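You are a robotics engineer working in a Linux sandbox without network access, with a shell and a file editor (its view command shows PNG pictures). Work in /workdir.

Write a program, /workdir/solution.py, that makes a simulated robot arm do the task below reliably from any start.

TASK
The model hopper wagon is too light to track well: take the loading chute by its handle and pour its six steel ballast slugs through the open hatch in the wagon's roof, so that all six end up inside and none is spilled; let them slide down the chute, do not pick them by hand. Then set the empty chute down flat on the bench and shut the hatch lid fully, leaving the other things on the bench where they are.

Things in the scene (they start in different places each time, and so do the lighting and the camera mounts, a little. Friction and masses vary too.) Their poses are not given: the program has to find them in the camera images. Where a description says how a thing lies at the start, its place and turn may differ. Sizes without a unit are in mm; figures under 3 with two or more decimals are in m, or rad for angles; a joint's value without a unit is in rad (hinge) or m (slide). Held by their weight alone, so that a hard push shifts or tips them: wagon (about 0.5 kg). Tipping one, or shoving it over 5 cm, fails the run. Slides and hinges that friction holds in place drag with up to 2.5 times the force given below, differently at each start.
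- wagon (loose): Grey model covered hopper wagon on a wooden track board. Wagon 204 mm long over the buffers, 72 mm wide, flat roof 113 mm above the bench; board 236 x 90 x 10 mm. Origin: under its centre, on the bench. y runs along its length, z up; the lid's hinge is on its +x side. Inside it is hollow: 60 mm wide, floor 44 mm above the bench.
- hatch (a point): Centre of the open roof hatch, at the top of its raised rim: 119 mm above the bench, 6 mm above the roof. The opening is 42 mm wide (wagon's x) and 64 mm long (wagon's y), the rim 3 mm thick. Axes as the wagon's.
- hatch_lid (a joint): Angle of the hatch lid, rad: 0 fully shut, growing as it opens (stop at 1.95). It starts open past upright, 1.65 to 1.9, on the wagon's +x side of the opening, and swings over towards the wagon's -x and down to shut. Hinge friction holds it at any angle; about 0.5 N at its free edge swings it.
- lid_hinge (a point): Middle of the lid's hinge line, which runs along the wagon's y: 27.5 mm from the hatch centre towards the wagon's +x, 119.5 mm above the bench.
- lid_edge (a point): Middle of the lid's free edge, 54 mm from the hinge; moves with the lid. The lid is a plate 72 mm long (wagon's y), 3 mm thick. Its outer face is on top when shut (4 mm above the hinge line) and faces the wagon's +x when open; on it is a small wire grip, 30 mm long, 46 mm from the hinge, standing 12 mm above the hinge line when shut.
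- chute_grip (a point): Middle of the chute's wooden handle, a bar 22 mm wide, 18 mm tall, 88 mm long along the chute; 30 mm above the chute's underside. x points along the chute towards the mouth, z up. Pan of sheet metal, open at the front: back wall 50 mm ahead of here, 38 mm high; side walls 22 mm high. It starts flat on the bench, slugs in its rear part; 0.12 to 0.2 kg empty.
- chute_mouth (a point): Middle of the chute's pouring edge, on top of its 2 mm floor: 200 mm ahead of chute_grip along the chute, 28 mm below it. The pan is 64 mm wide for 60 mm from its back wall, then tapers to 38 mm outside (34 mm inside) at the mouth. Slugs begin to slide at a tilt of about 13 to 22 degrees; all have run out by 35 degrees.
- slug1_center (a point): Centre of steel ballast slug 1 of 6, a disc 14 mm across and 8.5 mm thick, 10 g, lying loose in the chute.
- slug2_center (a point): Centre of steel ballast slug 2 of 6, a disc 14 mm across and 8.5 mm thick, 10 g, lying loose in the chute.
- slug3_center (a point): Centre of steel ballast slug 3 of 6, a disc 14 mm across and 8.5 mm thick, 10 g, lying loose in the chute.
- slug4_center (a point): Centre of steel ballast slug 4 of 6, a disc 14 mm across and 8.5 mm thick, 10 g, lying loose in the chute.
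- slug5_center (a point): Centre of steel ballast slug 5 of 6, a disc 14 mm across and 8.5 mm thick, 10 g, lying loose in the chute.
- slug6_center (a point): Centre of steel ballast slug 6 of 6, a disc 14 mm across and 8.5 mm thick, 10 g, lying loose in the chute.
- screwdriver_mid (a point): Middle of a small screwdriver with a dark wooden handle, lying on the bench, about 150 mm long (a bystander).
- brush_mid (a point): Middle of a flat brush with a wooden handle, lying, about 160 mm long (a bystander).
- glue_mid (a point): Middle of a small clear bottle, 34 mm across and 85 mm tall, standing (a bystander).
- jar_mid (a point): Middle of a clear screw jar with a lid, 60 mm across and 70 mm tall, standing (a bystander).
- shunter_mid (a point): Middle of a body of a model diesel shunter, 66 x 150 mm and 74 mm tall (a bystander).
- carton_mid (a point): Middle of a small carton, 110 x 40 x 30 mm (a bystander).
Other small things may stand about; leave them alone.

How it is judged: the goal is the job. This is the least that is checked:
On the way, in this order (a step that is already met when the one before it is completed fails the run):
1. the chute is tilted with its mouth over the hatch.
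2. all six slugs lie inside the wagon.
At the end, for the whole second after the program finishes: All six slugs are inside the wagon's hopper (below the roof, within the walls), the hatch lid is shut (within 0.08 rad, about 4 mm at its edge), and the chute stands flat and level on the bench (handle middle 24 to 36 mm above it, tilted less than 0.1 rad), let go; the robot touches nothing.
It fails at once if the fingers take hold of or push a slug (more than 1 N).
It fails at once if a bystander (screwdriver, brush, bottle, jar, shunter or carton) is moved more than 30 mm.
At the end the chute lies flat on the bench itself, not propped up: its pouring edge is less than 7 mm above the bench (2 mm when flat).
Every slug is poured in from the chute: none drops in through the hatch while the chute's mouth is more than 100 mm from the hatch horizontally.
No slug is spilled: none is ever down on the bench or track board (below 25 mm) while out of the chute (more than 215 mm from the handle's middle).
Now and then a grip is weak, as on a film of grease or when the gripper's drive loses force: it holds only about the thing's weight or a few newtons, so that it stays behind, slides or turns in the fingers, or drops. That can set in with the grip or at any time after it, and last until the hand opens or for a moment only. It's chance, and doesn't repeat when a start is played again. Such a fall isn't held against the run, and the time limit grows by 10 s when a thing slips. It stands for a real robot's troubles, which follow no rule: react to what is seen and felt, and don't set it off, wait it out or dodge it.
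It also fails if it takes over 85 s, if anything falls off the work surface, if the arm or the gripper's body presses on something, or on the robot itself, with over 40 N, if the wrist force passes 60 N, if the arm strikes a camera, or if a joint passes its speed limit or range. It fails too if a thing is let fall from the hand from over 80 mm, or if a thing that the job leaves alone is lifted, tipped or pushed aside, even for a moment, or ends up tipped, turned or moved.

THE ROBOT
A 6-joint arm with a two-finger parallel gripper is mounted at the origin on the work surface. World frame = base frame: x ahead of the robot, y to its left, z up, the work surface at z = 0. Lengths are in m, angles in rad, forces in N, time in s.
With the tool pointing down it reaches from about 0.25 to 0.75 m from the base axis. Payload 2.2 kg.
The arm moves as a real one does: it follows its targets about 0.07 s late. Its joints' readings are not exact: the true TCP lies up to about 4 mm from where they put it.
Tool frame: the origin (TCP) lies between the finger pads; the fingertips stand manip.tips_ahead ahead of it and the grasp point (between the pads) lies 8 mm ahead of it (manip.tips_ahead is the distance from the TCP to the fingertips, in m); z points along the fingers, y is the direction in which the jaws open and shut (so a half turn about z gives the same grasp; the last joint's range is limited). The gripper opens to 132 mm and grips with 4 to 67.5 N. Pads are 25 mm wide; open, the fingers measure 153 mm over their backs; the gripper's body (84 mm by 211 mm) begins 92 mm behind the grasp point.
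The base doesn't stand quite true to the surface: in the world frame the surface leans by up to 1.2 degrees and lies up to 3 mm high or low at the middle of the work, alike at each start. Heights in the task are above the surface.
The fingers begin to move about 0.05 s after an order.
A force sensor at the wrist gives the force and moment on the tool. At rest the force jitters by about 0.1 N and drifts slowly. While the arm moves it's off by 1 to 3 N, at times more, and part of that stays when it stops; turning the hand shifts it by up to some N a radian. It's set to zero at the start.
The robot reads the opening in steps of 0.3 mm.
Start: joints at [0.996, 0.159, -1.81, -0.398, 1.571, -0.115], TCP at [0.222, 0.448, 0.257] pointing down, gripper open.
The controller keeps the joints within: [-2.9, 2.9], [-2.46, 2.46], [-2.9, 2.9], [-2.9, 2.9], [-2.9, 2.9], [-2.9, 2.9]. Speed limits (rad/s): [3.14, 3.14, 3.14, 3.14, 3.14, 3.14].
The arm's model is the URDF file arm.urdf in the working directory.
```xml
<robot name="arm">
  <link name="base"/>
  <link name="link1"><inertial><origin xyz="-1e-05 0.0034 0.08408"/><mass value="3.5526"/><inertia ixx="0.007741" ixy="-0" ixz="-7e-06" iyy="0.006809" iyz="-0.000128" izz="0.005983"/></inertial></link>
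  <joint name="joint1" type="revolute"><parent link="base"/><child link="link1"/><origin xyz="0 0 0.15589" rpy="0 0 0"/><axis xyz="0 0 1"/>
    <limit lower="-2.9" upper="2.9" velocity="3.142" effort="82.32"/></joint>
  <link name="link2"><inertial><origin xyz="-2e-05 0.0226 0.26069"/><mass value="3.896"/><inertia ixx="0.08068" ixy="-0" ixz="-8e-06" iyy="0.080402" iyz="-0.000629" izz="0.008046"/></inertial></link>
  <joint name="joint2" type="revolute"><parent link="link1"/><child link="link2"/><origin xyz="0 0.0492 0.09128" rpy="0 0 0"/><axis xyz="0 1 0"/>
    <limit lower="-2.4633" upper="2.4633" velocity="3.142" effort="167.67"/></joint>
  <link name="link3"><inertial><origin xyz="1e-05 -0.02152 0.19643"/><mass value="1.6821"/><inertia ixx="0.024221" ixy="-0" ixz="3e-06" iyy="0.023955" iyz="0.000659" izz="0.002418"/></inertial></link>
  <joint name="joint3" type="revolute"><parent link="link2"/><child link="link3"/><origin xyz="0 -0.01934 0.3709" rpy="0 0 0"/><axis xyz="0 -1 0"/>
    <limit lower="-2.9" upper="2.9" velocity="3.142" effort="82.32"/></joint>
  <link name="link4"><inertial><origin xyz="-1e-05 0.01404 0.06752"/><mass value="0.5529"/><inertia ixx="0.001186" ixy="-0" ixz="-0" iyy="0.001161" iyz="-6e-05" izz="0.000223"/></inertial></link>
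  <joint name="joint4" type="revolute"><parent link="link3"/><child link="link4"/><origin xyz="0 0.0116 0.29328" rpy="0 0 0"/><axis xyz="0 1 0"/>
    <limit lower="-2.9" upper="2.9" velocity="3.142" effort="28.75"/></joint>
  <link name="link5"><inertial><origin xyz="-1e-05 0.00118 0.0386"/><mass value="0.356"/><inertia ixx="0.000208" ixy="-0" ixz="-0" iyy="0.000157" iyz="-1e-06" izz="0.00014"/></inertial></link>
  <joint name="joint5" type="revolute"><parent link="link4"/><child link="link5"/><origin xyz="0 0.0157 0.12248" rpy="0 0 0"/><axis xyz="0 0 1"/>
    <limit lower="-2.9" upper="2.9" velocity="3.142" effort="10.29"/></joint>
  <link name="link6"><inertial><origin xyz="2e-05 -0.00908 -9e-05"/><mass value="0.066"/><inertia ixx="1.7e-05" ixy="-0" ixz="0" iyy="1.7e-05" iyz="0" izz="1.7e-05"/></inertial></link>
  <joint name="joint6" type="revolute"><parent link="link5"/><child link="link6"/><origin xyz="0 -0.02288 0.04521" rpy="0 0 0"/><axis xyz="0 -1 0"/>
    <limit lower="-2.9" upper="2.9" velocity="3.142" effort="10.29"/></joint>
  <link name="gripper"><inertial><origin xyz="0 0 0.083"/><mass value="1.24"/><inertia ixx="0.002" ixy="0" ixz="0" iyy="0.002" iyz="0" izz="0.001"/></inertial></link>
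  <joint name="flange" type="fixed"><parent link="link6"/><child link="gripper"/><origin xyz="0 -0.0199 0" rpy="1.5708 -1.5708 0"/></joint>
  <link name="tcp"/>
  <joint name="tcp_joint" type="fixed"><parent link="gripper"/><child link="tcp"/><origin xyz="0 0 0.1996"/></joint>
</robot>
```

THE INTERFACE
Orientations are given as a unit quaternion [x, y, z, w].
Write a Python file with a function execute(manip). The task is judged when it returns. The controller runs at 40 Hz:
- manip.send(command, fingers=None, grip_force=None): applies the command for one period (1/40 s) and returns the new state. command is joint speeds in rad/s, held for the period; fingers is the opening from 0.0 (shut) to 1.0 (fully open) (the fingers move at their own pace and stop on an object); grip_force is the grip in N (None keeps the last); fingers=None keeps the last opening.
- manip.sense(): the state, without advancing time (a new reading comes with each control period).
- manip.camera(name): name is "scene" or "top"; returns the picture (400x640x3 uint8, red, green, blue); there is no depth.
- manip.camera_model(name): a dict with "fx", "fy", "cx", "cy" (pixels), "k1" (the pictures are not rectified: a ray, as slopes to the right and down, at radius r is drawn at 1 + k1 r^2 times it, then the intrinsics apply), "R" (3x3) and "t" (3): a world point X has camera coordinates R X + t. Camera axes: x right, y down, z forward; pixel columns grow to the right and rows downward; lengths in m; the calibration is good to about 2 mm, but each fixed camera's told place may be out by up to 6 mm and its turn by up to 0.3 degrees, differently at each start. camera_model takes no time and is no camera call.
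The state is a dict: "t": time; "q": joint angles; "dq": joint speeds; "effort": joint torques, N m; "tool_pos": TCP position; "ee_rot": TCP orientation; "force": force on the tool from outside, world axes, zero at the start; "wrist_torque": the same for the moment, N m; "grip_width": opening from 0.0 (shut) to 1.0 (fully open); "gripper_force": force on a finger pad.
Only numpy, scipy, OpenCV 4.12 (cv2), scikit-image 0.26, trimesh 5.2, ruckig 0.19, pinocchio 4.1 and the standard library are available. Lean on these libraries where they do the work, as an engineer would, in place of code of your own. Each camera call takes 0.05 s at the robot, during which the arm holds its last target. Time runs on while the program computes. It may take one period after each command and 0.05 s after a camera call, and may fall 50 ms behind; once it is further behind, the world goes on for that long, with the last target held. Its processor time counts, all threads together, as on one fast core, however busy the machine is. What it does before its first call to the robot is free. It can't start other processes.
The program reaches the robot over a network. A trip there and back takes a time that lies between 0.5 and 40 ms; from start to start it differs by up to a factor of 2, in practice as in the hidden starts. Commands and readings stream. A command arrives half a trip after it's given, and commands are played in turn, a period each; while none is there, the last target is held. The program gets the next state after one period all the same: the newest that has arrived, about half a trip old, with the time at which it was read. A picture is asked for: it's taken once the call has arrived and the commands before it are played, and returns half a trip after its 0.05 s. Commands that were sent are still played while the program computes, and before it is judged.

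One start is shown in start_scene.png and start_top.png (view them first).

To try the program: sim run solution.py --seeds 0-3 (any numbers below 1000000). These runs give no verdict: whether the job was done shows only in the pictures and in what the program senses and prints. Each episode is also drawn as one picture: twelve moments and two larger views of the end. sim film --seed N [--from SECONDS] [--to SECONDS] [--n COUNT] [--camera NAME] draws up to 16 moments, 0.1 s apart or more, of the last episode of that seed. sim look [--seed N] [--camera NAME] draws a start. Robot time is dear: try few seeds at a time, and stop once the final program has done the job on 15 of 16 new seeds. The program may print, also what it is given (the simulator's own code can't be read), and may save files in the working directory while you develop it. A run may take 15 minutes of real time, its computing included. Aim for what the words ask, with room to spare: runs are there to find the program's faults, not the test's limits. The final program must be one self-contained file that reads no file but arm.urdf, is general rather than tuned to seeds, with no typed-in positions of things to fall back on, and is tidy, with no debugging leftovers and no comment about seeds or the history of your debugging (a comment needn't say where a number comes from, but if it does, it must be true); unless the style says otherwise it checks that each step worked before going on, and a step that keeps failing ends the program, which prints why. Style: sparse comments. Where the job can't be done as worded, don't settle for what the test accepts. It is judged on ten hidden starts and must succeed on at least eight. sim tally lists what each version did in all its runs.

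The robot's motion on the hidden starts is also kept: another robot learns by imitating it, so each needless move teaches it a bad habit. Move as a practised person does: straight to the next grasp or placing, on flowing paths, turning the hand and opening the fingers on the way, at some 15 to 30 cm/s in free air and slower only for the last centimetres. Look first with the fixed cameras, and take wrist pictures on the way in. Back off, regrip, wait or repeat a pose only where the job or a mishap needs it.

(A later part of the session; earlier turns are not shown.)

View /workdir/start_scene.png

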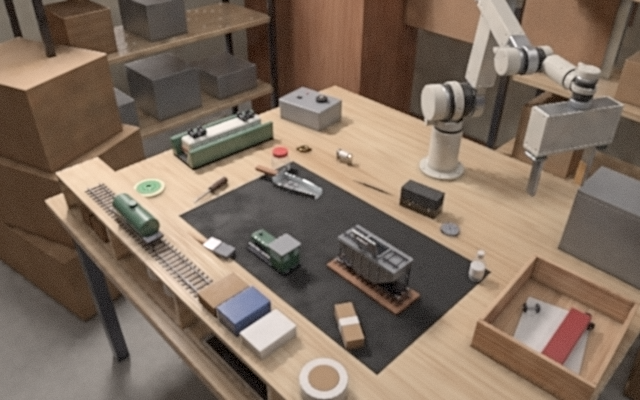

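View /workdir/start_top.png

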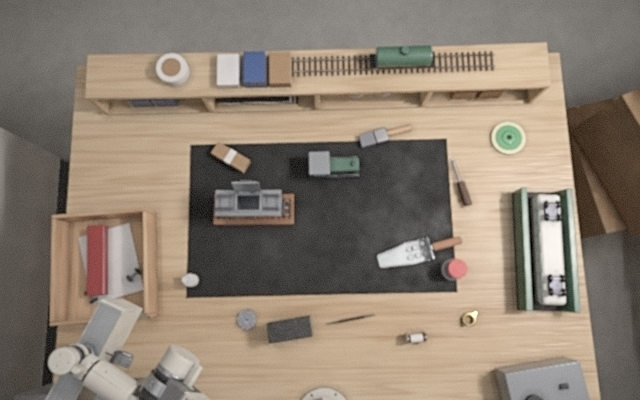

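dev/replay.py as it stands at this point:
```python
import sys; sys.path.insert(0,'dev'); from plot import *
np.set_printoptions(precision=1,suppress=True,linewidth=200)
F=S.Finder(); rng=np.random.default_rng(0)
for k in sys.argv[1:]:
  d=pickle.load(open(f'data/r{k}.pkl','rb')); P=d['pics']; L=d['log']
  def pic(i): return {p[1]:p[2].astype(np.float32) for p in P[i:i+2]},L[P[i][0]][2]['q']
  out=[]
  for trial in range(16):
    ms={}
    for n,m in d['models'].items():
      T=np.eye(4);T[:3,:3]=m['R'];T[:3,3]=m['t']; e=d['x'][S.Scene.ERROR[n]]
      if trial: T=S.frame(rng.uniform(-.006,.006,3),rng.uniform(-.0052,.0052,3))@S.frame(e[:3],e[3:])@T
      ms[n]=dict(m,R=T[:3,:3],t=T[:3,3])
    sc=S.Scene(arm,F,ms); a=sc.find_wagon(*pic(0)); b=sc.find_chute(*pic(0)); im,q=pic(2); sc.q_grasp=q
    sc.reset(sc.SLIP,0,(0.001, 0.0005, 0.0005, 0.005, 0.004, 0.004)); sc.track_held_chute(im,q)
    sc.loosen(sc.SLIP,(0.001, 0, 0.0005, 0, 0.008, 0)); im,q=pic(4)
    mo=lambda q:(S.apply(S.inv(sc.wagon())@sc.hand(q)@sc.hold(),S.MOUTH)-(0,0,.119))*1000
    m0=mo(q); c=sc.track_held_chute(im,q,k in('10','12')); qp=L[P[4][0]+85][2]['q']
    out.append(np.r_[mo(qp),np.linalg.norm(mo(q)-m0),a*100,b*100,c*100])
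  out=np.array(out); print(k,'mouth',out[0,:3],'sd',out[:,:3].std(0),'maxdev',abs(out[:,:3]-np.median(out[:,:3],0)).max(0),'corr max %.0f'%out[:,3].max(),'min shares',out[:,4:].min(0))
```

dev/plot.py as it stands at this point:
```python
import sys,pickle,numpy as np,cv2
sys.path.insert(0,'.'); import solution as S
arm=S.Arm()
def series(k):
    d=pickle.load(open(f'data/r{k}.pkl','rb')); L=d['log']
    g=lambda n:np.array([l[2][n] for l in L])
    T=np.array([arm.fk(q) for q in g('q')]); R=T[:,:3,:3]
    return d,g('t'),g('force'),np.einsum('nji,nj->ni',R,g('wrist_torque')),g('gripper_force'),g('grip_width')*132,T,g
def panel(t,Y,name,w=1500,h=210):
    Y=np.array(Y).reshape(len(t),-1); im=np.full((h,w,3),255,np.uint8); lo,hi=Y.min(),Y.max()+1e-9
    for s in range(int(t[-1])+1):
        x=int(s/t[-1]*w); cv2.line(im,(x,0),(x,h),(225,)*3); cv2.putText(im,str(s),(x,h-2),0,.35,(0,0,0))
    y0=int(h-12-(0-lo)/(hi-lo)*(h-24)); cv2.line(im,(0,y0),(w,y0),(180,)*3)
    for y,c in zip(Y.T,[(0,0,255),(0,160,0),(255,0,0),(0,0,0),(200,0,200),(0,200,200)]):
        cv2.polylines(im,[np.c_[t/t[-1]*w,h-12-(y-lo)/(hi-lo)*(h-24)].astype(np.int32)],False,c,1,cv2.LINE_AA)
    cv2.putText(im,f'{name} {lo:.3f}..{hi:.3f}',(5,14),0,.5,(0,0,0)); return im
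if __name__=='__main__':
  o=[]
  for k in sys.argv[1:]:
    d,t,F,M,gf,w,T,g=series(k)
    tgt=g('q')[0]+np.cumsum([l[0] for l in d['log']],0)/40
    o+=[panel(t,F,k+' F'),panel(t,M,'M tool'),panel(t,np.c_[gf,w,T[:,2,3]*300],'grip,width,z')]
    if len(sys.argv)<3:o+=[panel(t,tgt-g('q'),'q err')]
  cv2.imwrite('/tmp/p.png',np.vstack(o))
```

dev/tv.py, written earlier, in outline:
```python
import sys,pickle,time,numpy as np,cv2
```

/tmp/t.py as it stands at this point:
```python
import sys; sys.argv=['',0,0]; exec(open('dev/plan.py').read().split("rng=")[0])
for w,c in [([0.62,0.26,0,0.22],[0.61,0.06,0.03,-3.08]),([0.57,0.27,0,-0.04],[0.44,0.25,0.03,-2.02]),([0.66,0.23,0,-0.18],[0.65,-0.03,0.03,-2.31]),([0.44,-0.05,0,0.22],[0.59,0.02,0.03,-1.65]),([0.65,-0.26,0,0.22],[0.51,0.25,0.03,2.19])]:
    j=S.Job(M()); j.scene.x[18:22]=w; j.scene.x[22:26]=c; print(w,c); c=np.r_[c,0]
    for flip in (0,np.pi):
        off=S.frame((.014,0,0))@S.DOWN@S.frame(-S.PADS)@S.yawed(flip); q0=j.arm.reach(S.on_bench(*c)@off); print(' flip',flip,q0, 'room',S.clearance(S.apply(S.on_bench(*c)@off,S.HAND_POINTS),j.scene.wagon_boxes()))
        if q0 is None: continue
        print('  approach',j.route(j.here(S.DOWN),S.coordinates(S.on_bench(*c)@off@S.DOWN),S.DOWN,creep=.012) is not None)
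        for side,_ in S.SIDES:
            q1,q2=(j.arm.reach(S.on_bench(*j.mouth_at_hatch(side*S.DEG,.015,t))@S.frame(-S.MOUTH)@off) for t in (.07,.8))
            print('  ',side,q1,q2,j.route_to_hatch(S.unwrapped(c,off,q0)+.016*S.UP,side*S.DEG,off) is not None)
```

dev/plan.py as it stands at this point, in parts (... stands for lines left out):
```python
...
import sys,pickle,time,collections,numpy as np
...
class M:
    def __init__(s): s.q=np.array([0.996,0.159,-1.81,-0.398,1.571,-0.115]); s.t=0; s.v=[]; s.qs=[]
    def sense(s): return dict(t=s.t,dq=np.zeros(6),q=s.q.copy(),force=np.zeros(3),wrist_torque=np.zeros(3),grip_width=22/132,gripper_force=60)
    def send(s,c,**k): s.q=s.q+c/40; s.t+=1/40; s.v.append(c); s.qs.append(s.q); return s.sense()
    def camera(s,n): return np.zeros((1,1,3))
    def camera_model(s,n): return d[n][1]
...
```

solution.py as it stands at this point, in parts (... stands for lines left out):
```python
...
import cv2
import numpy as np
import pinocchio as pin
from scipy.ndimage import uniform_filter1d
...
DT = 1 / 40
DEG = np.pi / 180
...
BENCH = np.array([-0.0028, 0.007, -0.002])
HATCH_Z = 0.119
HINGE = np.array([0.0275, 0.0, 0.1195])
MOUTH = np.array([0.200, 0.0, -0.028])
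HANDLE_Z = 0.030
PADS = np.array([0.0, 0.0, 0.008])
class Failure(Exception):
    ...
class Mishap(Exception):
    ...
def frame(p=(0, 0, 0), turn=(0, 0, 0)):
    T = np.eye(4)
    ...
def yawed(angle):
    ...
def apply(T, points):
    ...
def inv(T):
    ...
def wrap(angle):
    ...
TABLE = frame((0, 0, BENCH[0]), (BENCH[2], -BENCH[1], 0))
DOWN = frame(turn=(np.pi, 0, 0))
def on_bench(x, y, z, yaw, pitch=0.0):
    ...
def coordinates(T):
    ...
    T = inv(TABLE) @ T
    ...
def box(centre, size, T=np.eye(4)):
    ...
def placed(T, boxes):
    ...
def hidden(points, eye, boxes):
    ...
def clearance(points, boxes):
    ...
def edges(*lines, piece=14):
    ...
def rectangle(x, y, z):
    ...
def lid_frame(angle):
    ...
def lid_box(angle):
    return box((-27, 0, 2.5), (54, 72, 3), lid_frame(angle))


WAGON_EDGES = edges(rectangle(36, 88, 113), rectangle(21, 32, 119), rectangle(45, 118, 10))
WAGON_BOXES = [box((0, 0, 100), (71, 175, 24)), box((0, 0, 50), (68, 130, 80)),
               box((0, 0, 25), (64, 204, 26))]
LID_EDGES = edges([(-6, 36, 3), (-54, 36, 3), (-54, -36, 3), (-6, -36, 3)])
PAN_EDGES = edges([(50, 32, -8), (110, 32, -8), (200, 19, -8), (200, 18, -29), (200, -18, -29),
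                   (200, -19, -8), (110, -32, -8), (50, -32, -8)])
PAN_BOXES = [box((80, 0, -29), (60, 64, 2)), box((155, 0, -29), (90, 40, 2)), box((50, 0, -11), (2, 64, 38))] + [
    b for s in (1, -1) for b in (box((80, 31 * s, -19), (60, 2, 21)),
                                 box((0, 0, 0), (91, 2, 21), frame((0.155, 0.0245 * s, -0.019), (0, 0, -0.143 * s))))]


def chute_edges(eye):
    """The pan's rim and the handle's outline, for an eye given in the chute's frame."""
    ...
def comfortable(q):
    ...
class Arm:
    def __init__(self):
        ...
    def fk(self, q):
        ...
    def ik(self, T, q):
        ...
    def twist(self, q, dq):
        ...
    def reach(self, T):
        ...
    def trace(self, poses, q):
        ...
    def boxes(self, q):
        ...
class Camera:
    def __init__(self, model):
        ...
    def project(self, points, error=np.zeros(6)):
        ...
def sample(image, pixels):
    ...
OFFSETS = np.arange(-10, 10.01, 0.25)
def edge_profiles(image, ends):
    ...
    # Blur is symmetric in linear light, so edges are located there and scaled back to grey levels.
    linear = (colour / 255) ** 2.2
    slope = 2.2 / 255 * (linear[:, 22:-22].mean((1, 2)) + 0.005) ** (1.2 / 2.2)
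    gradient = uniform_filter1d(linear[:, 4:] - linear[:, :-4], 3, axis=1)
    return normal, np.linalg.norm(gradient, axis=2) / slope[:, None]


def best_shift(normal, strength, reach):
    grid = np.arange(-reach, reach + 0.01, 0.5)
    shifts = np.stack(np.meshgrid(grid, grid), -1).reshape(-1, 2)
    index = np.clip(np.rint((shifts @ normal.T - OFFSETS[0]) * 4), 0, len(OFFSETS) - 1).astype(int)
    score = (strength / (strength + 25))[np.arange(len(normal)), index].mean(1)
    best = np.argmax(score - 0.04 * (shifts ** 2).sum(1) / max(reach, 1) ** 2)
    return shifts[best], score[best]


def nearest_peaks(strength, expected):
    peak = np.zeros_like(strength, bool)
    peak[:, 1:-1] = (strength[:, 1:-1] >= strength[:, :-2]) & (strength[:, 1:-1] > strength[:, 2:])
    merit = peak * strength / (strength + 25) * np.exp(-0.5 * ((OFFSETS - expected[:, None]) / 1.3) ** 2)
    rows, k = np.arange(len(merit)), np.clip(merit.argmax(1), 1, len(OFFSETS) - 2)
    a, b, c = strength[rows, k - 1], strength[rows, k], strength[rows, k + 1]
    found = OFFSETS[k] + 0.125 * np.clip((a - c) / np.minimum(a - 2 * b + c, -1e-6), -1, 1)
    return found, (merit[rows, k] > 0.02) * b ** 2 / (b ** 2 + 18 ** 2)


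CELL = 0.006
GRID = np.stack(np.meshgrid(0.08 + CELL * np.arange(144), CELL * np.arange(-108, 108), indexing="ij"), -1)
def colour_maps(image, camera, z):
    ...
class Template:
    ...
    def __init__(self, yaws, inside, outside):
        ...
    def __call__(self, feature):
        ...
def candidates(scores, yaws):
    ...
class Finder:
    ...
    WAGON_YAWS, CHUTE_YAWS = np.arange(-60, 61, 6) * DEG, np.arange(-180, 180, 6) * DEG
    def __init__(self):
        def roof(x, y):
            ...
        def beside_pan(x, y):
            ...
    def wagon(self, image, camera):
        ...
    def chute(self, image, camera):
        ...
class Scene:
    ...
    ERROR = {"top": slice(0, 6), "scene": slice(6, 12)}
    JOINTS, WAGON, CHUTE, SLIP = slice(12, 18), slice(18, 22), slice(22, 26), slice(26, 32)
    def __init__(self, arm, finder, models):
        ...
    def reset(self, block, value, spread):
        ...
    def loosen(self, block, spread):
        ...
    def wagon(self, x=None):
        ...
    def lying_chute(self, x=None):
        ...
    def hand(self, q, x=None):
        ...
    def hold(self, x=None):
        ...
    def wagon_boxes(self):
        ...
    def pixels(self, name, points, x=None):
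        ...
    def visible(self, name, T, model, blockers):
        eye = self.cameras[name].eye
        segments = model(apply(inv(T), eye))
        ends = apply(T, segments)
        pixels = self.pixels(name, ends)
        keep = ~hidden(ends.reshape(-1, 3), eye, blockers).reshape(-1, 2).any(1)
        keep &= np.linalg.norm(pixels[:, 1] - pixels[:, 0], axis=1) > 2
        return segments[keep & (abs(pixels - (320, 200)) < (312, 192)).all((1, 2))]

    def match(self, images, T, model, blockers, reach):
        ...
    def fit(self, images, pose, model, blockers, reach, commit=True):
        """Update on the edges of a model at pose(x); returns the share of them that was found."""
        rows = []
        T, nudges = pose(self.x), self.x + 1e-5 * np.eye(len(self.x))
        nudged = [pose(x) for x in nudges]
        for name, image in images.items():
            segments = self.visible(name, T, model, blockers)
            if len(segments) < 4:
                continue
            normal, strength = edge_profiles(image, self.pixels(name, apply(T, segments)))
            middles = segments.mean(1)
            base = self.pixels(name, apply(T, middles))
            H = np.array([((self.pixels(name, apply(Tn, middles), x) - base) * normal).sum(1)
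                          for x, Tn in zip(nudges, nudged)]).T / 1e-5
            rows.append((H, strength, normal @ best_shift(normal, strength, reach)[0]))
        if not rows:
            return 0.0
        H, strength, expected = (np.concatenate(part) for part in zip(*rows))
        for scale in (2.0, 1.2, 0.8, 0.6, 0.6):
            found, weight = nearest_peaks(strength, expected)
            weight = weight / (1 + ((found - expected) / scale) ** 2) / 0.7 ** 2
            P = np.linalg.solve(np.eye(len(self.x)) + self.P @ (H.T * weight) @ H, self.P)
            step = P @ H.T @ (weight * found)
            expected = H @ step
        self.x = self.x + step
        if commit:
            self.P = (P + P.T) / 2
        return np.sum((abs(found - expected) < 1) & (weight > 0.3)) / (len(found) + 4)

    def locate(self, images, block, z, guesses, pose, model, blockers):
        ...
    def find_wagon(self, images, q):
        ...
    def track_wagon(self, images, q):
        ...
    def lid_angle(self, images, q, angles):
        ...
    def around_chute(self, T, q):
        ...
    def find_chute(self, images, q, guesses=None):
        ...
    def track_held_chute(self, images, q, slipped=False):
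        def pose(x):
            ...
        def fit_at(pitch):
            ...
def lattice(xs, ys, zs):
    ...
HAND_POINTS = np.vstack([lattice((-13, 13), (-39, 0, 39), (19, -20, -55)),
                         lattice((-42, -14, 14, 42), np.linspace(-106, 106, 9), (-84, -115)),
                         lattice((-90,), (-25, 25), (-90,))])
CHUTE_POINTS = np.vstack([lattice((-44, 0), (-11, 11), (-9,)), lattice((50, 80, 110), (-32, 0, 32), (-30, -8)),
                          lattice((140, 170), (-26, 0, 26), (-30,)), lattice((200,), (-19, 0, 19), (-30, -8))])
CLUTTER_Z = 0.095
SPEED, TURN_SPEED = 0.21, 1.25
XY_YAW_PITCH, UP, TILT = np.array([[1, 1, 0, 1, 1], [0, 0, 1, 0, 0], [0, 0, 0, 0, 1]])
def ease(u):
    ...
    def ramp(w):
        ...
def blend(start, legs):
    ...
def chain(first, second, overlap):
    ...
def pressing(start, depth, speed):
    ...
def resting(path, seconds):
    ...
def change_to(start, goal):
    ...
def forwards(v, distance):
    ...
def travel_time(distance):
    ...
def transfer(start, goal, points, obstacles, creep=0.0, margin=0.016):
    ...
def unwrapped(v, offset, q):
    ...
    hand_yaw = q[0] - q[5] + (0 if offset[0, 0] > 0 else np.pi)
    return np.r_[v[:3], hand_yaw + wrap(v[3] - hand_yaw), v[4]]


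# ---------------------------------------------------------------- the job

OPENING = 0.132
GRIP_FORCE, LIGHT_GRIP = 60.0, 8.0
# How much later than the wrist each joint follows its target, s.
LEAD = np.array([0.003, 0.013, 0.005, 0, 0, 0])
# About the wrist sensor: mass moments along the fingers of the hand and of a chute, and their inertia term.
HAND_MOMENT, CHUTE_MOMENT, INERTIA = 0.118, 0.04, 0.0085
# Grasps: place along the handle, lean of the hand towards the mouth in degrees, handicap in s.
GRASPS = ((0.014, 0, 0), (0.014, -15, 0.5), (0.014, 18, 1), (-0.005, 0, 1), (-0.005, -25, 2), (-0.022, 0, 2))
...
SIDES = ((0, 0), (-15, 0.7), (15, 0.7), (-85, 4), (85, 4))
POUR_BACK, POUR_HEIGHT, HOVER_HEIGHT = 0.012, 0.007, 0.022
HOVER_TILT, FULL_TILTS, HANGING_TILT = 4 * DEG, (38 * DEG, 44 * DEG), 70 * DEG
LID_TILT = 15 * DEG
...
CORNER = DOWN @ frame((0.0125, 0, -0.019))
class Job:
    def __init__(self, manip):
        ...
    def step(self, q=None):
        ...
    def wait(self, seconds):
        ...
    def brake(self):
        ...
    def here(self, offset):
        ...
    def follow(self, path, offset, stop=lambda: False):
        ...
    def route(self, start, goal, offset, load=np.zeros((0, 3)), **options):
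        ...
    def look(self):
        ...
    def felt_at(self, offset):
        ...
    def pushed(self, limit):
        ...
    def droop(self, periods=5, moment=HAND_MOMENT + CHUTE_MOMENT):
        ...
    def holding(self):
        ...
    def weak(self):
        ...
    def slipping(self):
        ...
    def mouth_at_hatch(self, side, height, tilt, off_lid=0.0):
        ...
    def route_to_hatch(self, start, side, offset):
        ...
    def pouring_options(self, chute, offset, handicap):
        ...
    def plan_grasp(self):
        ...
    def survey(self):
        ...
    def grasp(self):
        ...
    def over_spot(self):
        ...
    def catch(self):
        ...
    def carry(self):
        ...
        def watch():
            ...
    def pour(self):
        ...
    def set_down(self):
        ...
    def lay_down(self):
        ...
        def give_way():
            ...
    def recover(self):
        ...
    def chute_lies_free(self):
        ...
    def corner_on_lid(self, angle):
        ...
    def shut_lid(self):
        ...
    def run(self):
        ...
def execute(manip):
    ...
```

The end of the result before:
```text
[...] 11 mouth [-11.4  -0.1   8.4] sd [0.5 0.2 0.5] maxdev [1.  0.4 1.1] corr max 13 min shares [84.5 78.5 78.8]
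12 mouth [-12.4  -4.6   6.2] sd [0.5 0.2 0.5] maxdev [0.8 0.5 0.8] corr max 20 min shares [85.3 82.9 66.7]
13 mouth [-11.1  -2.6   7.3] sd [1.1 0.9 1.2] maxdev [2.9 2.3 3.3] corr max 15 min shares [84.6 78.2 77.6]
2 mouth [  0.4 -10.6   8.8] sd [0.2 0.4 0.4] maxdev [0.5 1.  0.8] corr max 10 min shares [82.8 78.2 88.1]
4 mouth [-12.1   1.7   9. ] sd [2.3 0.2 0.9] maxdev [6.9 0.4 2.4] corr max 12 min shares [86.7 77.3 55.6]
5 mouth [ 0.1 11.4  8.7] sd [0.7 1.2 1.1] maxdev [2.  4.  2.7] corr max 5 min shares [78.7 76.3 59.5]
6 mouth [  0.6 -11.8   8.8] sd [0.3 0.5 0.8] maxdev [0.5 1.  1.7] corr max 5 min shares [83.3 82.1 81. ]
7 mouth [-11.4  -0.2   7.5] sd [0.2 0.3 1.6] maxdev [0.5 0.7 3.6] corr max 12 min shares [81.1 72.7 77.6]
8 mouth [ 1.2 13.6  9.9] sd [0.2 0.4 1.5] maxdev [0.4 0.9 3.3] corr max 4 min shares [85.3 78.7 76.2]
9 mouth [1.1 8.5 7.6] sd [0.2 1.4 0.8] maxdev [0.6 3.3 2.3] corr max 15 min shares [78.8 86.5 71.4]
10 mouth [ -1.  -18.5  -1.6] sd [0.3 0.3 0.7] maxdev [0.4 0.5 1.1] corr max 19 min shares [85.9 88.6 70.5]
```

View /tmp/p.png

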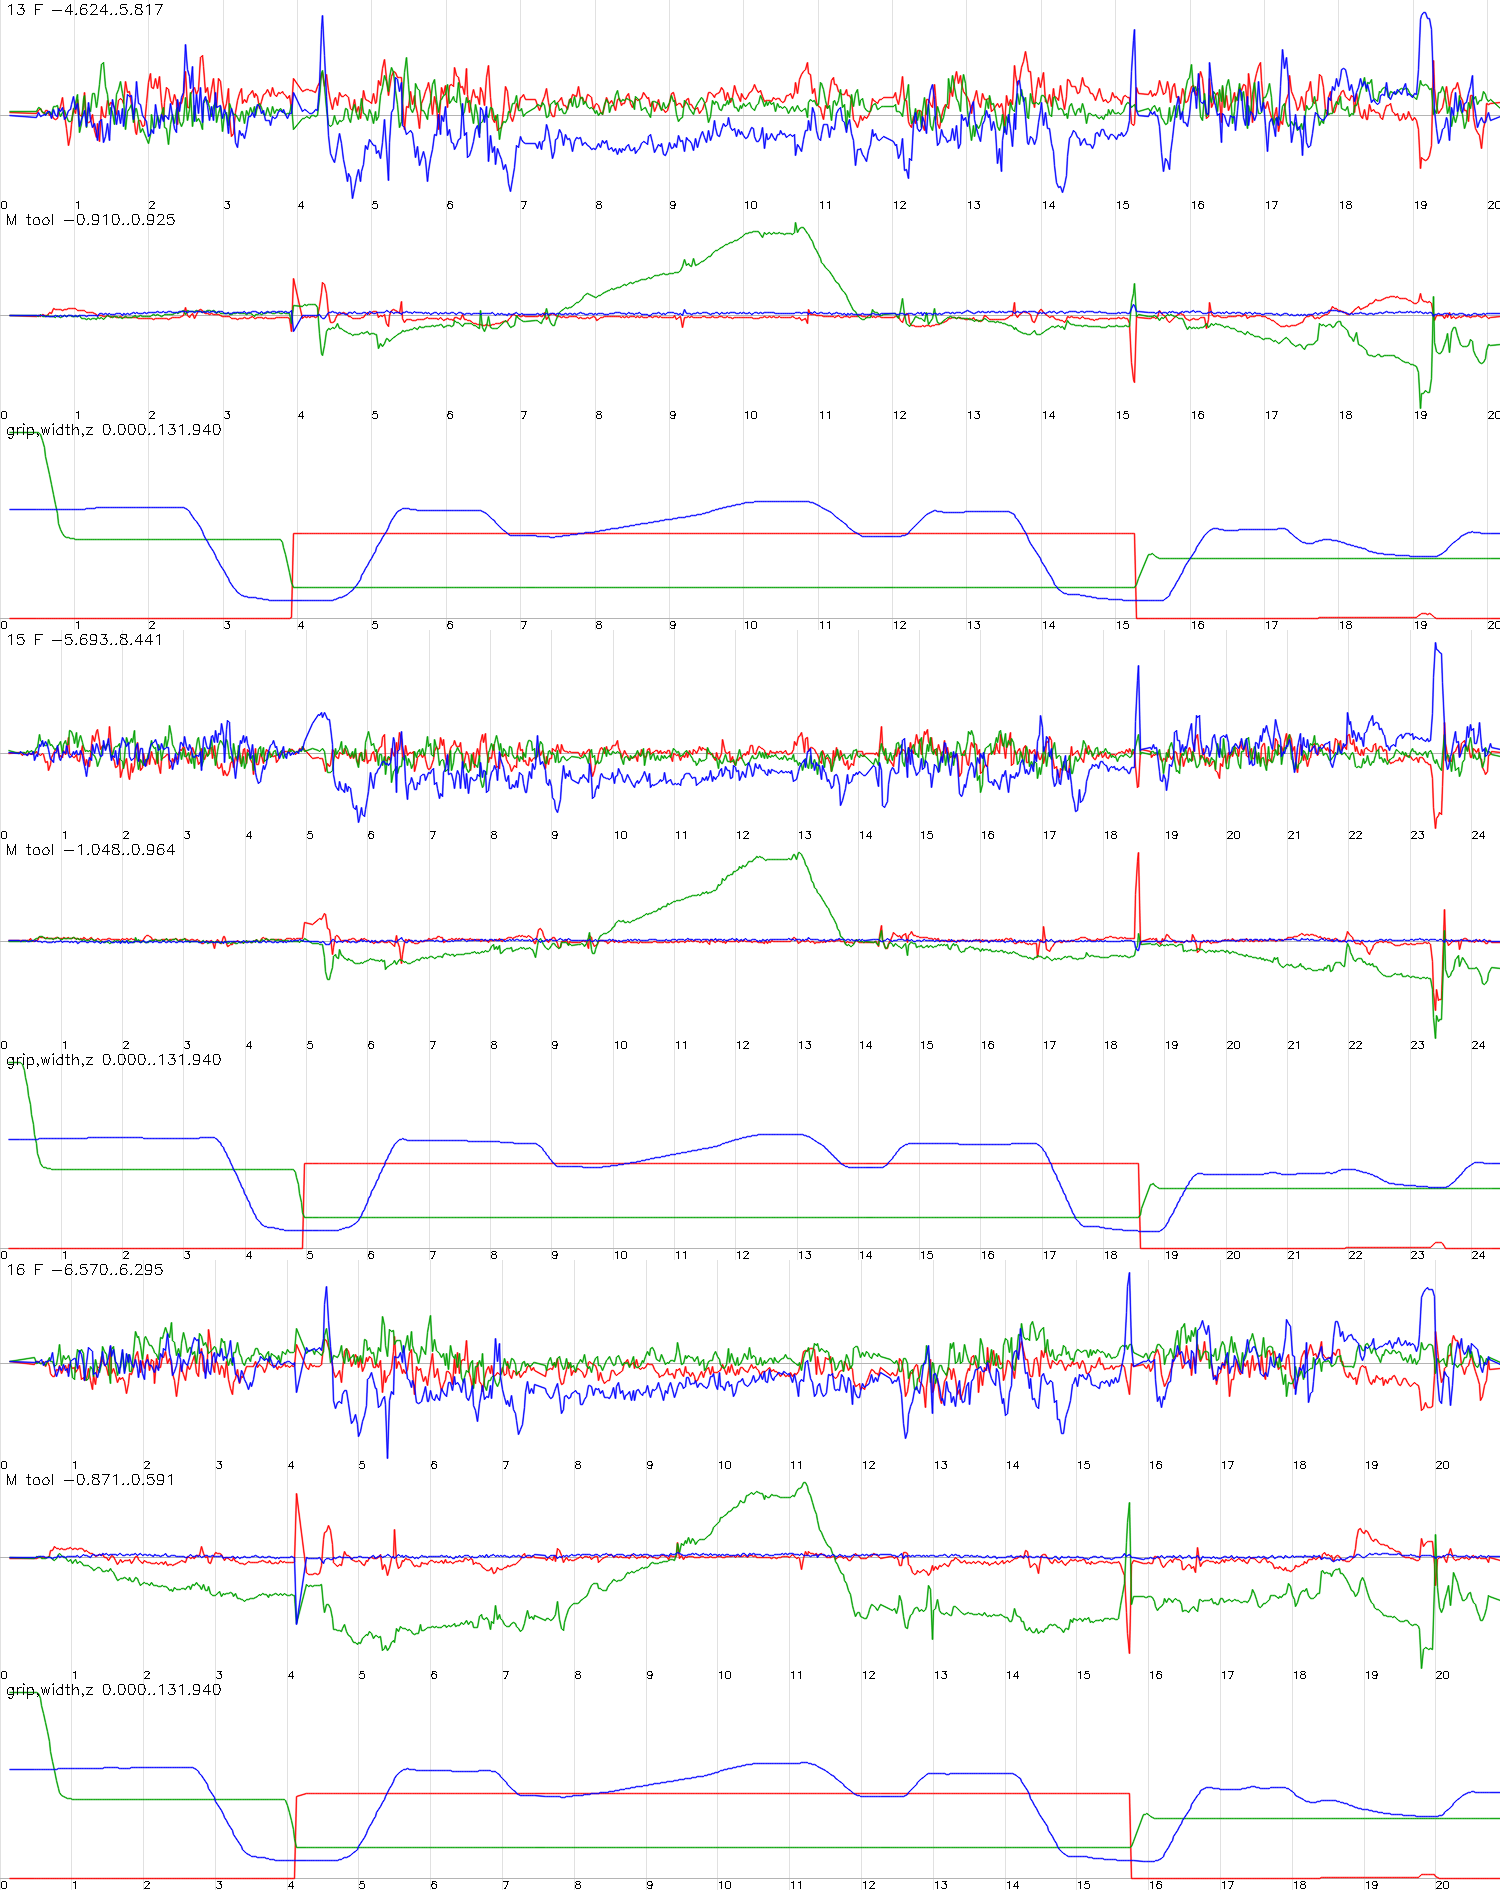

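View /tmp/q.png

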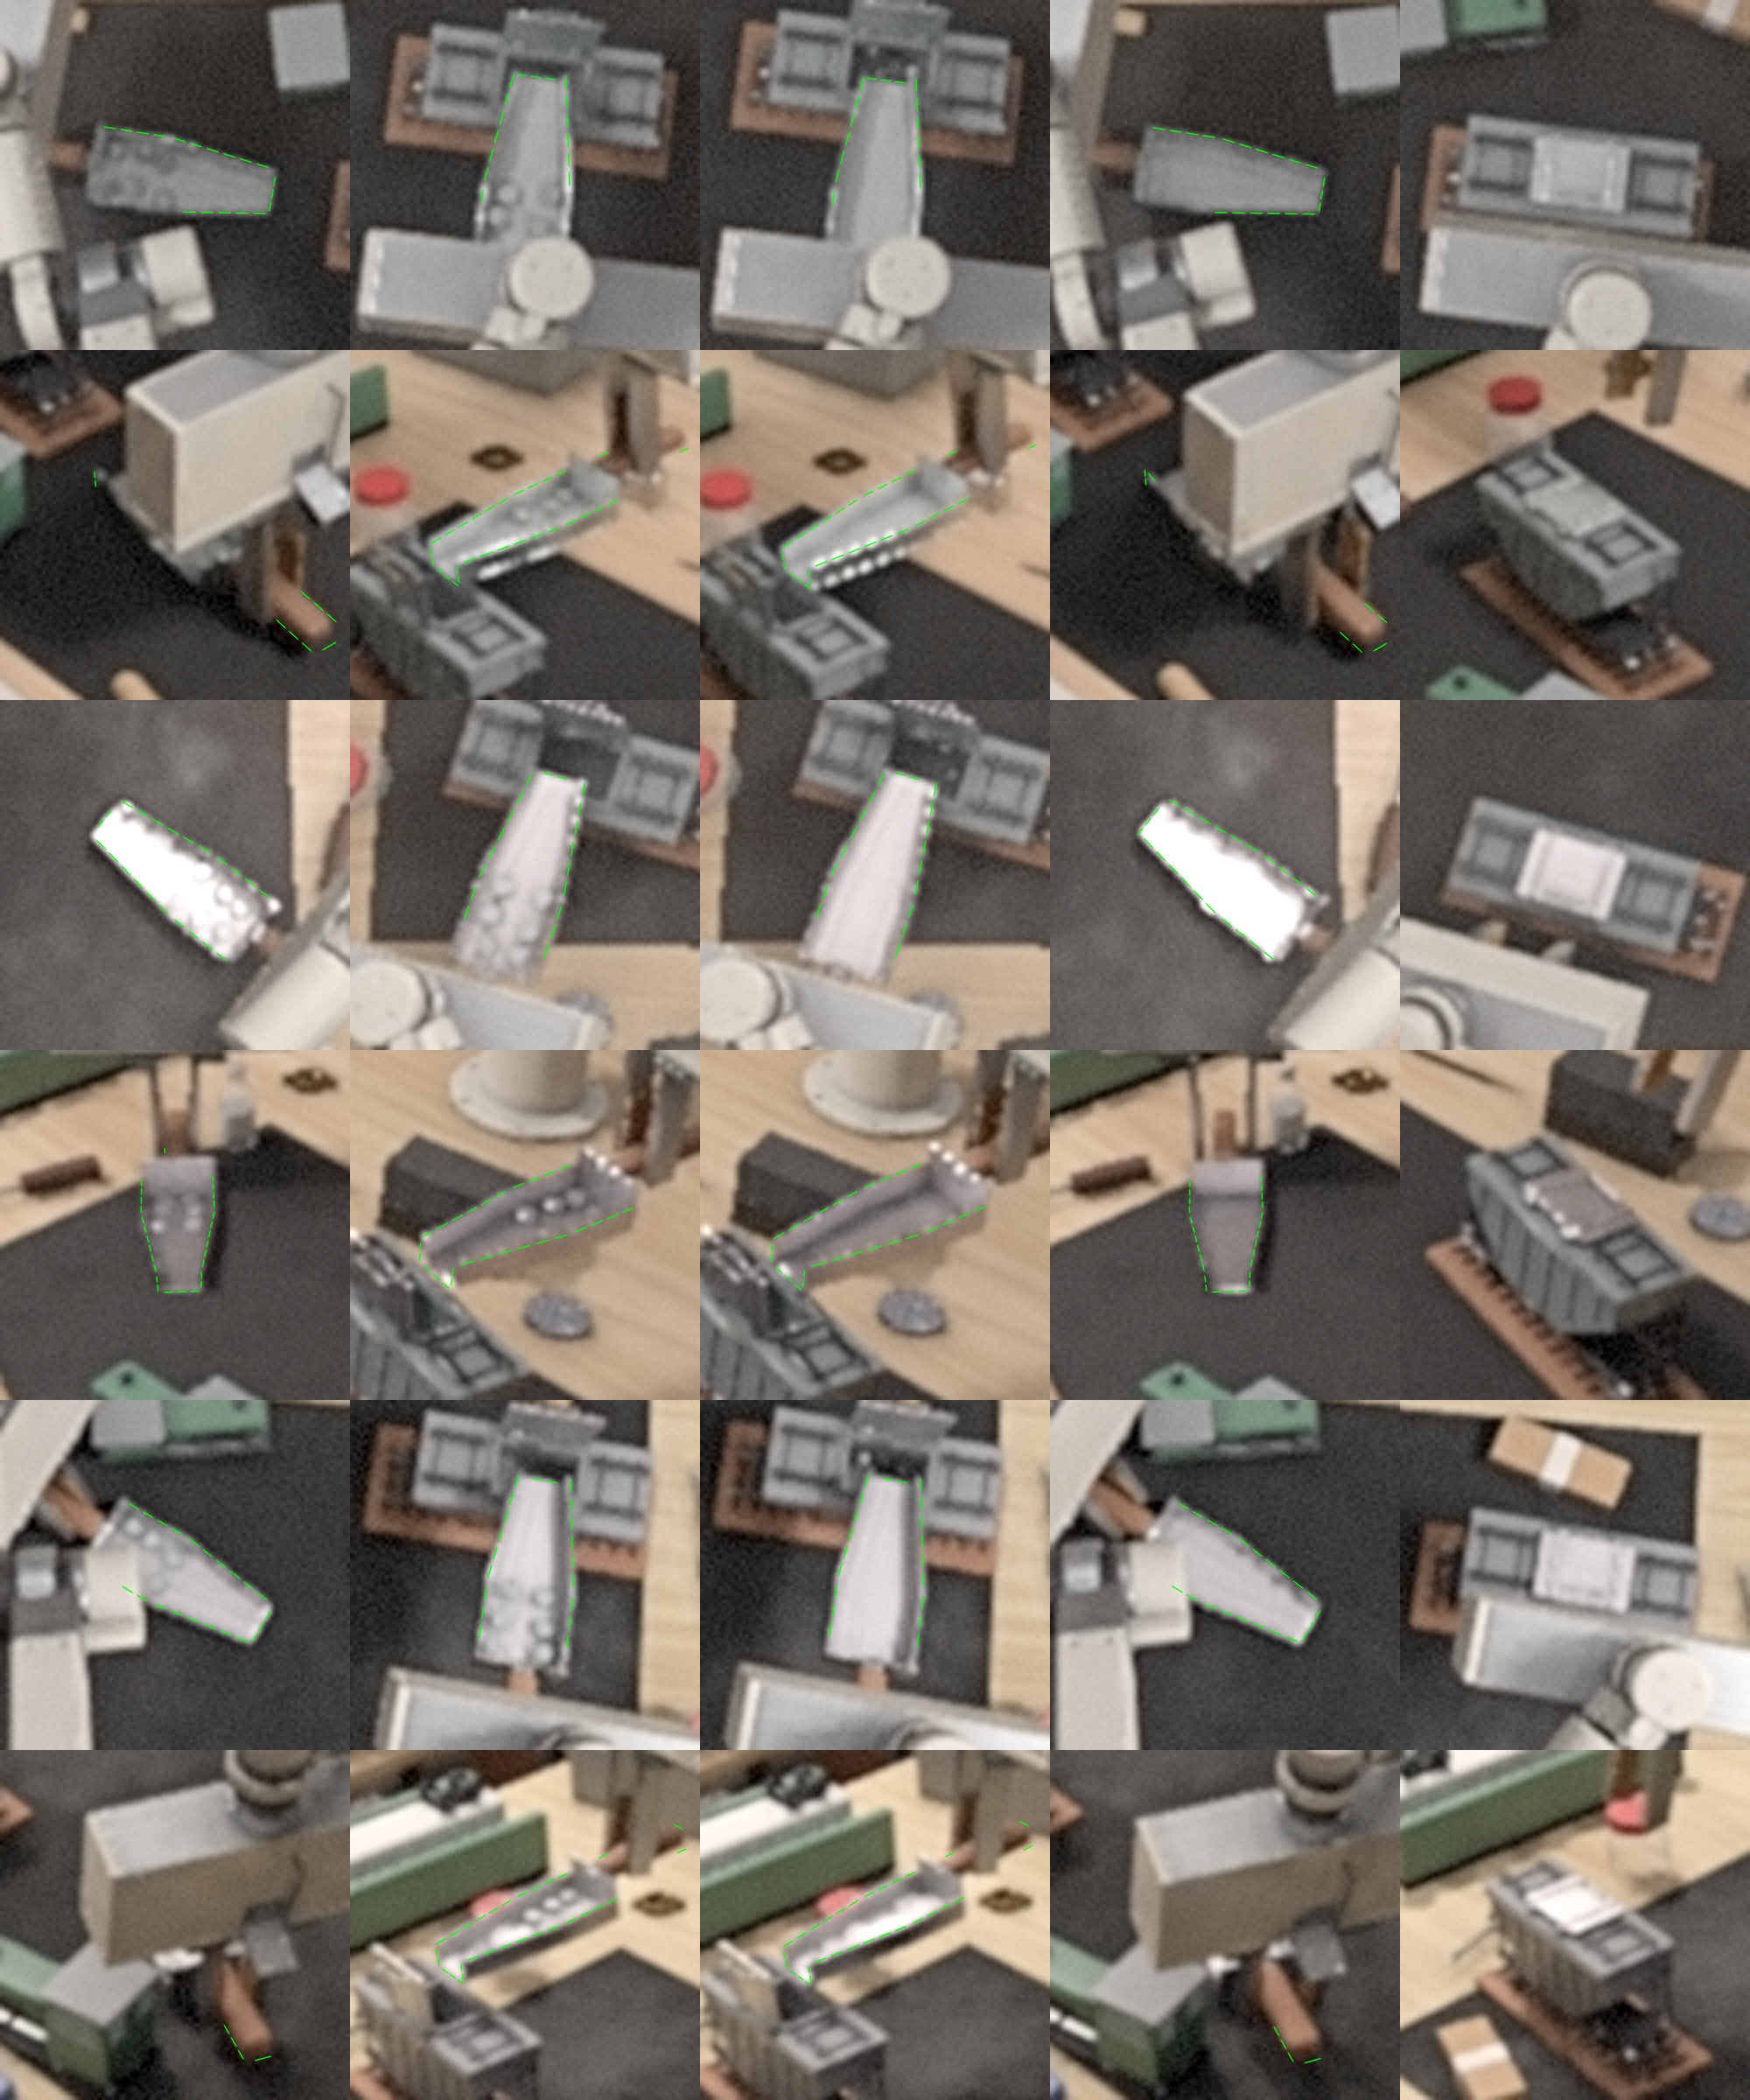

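```bash
cd /workdir; python - <<'E'
s=open('dev/p1.py').read()
s=s.replace('''PAN_EDGES = edges([(50, 32, -8), (110, 32, -8), (200, 19, -8), (200, 18, -29), (200, -18, -29),
                   (200, -19, -8), (110, -32, -8), (50, -32, -8)])
''','''PAN_EDGES = np.concatenate([edges(*[[(50, 32 * s, -8), (110, 32 * s, -8), (200, 19 * s, -8)] for s in (1, -1)]),
                            edges([(200, 19, -8), (200, 18, -29), (200, -18, -29), (200, -19, -8)], piece=7)])
''')
s=s.replace('''def best_shift(normal, strength, reach):''','''def edge_score(strength, offsets):
    """Summed, saturating edge strength for each row of offsets."""
    index = np.clip(np.rint((offsets - OFFSETS[0]) * 4), 0, len(OFFSETS) - 1).astype(int)
    return (strength / (strength + 25))[np.arange(len(strength)), index].sum(1)


def best_shift(normal, strength, reach):''')
s=s.replace('''    index = np.clip(np.rint((shifts @ normal.T - OFFSETS[0]) * 4), 0, len(OFFSETS) - 1).astype(int)
    score = (strength / (strength + 25))[np.arange(len(normal)), index].mean(1)
''','''    score = edge_score(strength, shifts @ normal.T) / len(normal)
''')
s=s.replace('''def nearest_peaks(''','''def best_along_modes(strength, offsets, covariance):
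    """Search the likeliest ways in which the model may be out, one by one."""
    variances, modes = np.linalg.eigh(covariance)
    for variance, mode in zip(variances[:-9:-1], modes.T[:-9:-1]):
        steps = np.linspace(-4, 4, 65) / abs(mode).max()
        unlikely = 0.1 * (offsets @ mode + steps) ** 2 / max(variance, 1e-9)
        offsets = offsets + mode * steps[np.argmax(edge_score(strength, offsets + steps[:, None] * mode) - unlikely)]
    return offsets


def nearest_peaks(''')
s=s.replace('''        for scale in (2.0, 1.2, 0.8, 0.6, 0.6):
''','''        for scale in (2.0, 1.2, 0.9, 0.7, 0.6):
            if scale > 0.8:
                expected = best_along_modes(strength, expected, H @ self.P @ H.T)
''')
s=s.replace("axis=1) > 2\n","axis=1) > 1.5\n")
open('dev/p1.py','w').write(s)
E
sed -i 's/GRIP_FORCE, LIGHT_GRIP = 60.0/GRIP_FORCE, LIGHT_GRIP = 65.0/' dev/p2.py; sed -i 's/gripper_force=60/gripper_force=65/' dev/plan.py
cat dev/p1.py dev/p2.py > solution.py
export OMP_NUM_THREADS=1; time (python dev/replay.py 2 4 5 6 & python dev/replay.py 7 8 9 10 & python dev/replay.py 11 12 13 & python dev/replay.py 14 15 16; wait)
```

```text
14 mouth [-10.5  -0.6   9.8] sd [0.3 0.3 0.8] maxdev [0.7 0.7 1.4] corr max 10 min shares [84.2 72.9 75.9]
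15 mouth [-11.2   0.5   8.4] sd [0.2 0.2 0.7] maxdev [0.5 0.3 1.8] corr max 9 min shares [80.1 76.2 77.2]
16 mouth [-11.8  -2.1   8.3] sd [1.2 0.5 1.2] maxdev [3.9 1.5 4.4] corr max 14 min shares [84.6 78.5 68.3]
11 mouth [-11.6  -0.2   8.4] sd [0.4 0.2 0.4] maxdev [0.8 0.4 0.9] corr max 13 min shares [84.5 78.8 79.3]
12 mouth [-12.6  -4.6   6.2] sd [0.4 0.4 0.4] maxdev [0.6 1.3 0.8] corr max 21 min shares [85.3 84.  86.3]
13 mouth [-11.3  -2.7   7.6] sd [0.8 1.1 1. ] maxdev [1.9 2.9 2.5] corr max 15 min shares [84.6 75.9 80. ]
7 mouth [-11.5  -0.2   6.7] sd [0.3 0.4 2.4] maxdev [0.5 0.8 5.2] corr max 12 min shares [82.4 73.5 78.2]
8 mouth [ 1.2 13.5 10.1] sd [0.2 0.4 1.4] maxdev [0.4 0.9 3.2] corr max 4 min shares [86.  78.5 74.5]
9 mouth [ 0.7 10.6  6.5] sd [0.2 1.5 0.9] maxdev [0.6 2.2 1.8] corr max 17 min shares [80.8 86.8 73.3]
10 mouth [ -1.  -19.4  -1.7] sd [0.5 0.2 0.9] maxdev [2.  0.5 2.3] corr max 20 min shares [85.9 89.4 70.8]
2 mouth [  0.7 -10.    9. ] sd [0.2 0.3 0.4] maxdev [0.5 0.8 0.7] corr max 10 min shares [82.6 78.6 91.5]
4 mouth [-17.5   1.7  12. ] sd [3.1 0.3 1.3] maxdev [8.4 0.7 3.2] corr max 13 min shares [86.  78.2 49. ]
5 mouth [ 0.  11.6  8.9] sd [0.2 0.7 0.8] maxdev [0.4 1.8 2.3] corr max 6 min shares [78.  80.2 60. ]
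6 mouth [  0.5 -11.8   8.9] sd [0.3 0.3 0.8] maxdev [0.5 0.8 1.7] corr max 5 min shares [83.3 81.  83.3]

real	0m21.754s
user	1m10.309s
sys	0m3.772s
```

```bash
cd /workdir; cat > /tmp/t.py <<'E'
import sys; sys.path.insert(0,'dev'); from plot import *
import tv; tv.S=S; F=S.Finder(); rows=[]
for k in sys.argv[1:]:
  d=pickle.load(open(f'data/r{k}.pkl','rb')); P=d['pics']; L=d['log']
  def pic(i): return {p[1]:p[2].astype(np.float32) for p in P[i:i+2]},L[P[i][0]][2]['q']
  sc=S.Scene(arm,F,d['models']); a=sc.find_wagon(*pic(0)); b=sc.find_chute(*pic(0)); im,q=pic(2); sc.q_grasp=q
  sc.reset(sc.SLIP,0,(0.001, 0.0005, 0.0005, 0.005, 0.004, 0.004)); sc.track_held_chute(im,q)
  sc.loosen(sc.SLIP,(0.001, 0, 0.0005, 0, 0.008, 0)); im,q=pic(4); sc.track_held_chute(im,q); T=sc.hand(q)@sc.hold()
  rows.append(np.hstack([tv.tile(sc,n,np.clip(im[n]*1.4,0,255),T,seg,(.14,0,-.02),r=40,f=6) for n in im for seg in (sc.visible(n,T,S.chute_edges,sc.around_chute(T,q)),np.zeros((0,2,3)))]))
cv2.imwrite('/tmp/z.png',np.vstack(rows))
E
python /tmp/t.py 4 7 16
```

View /tmp/z.png

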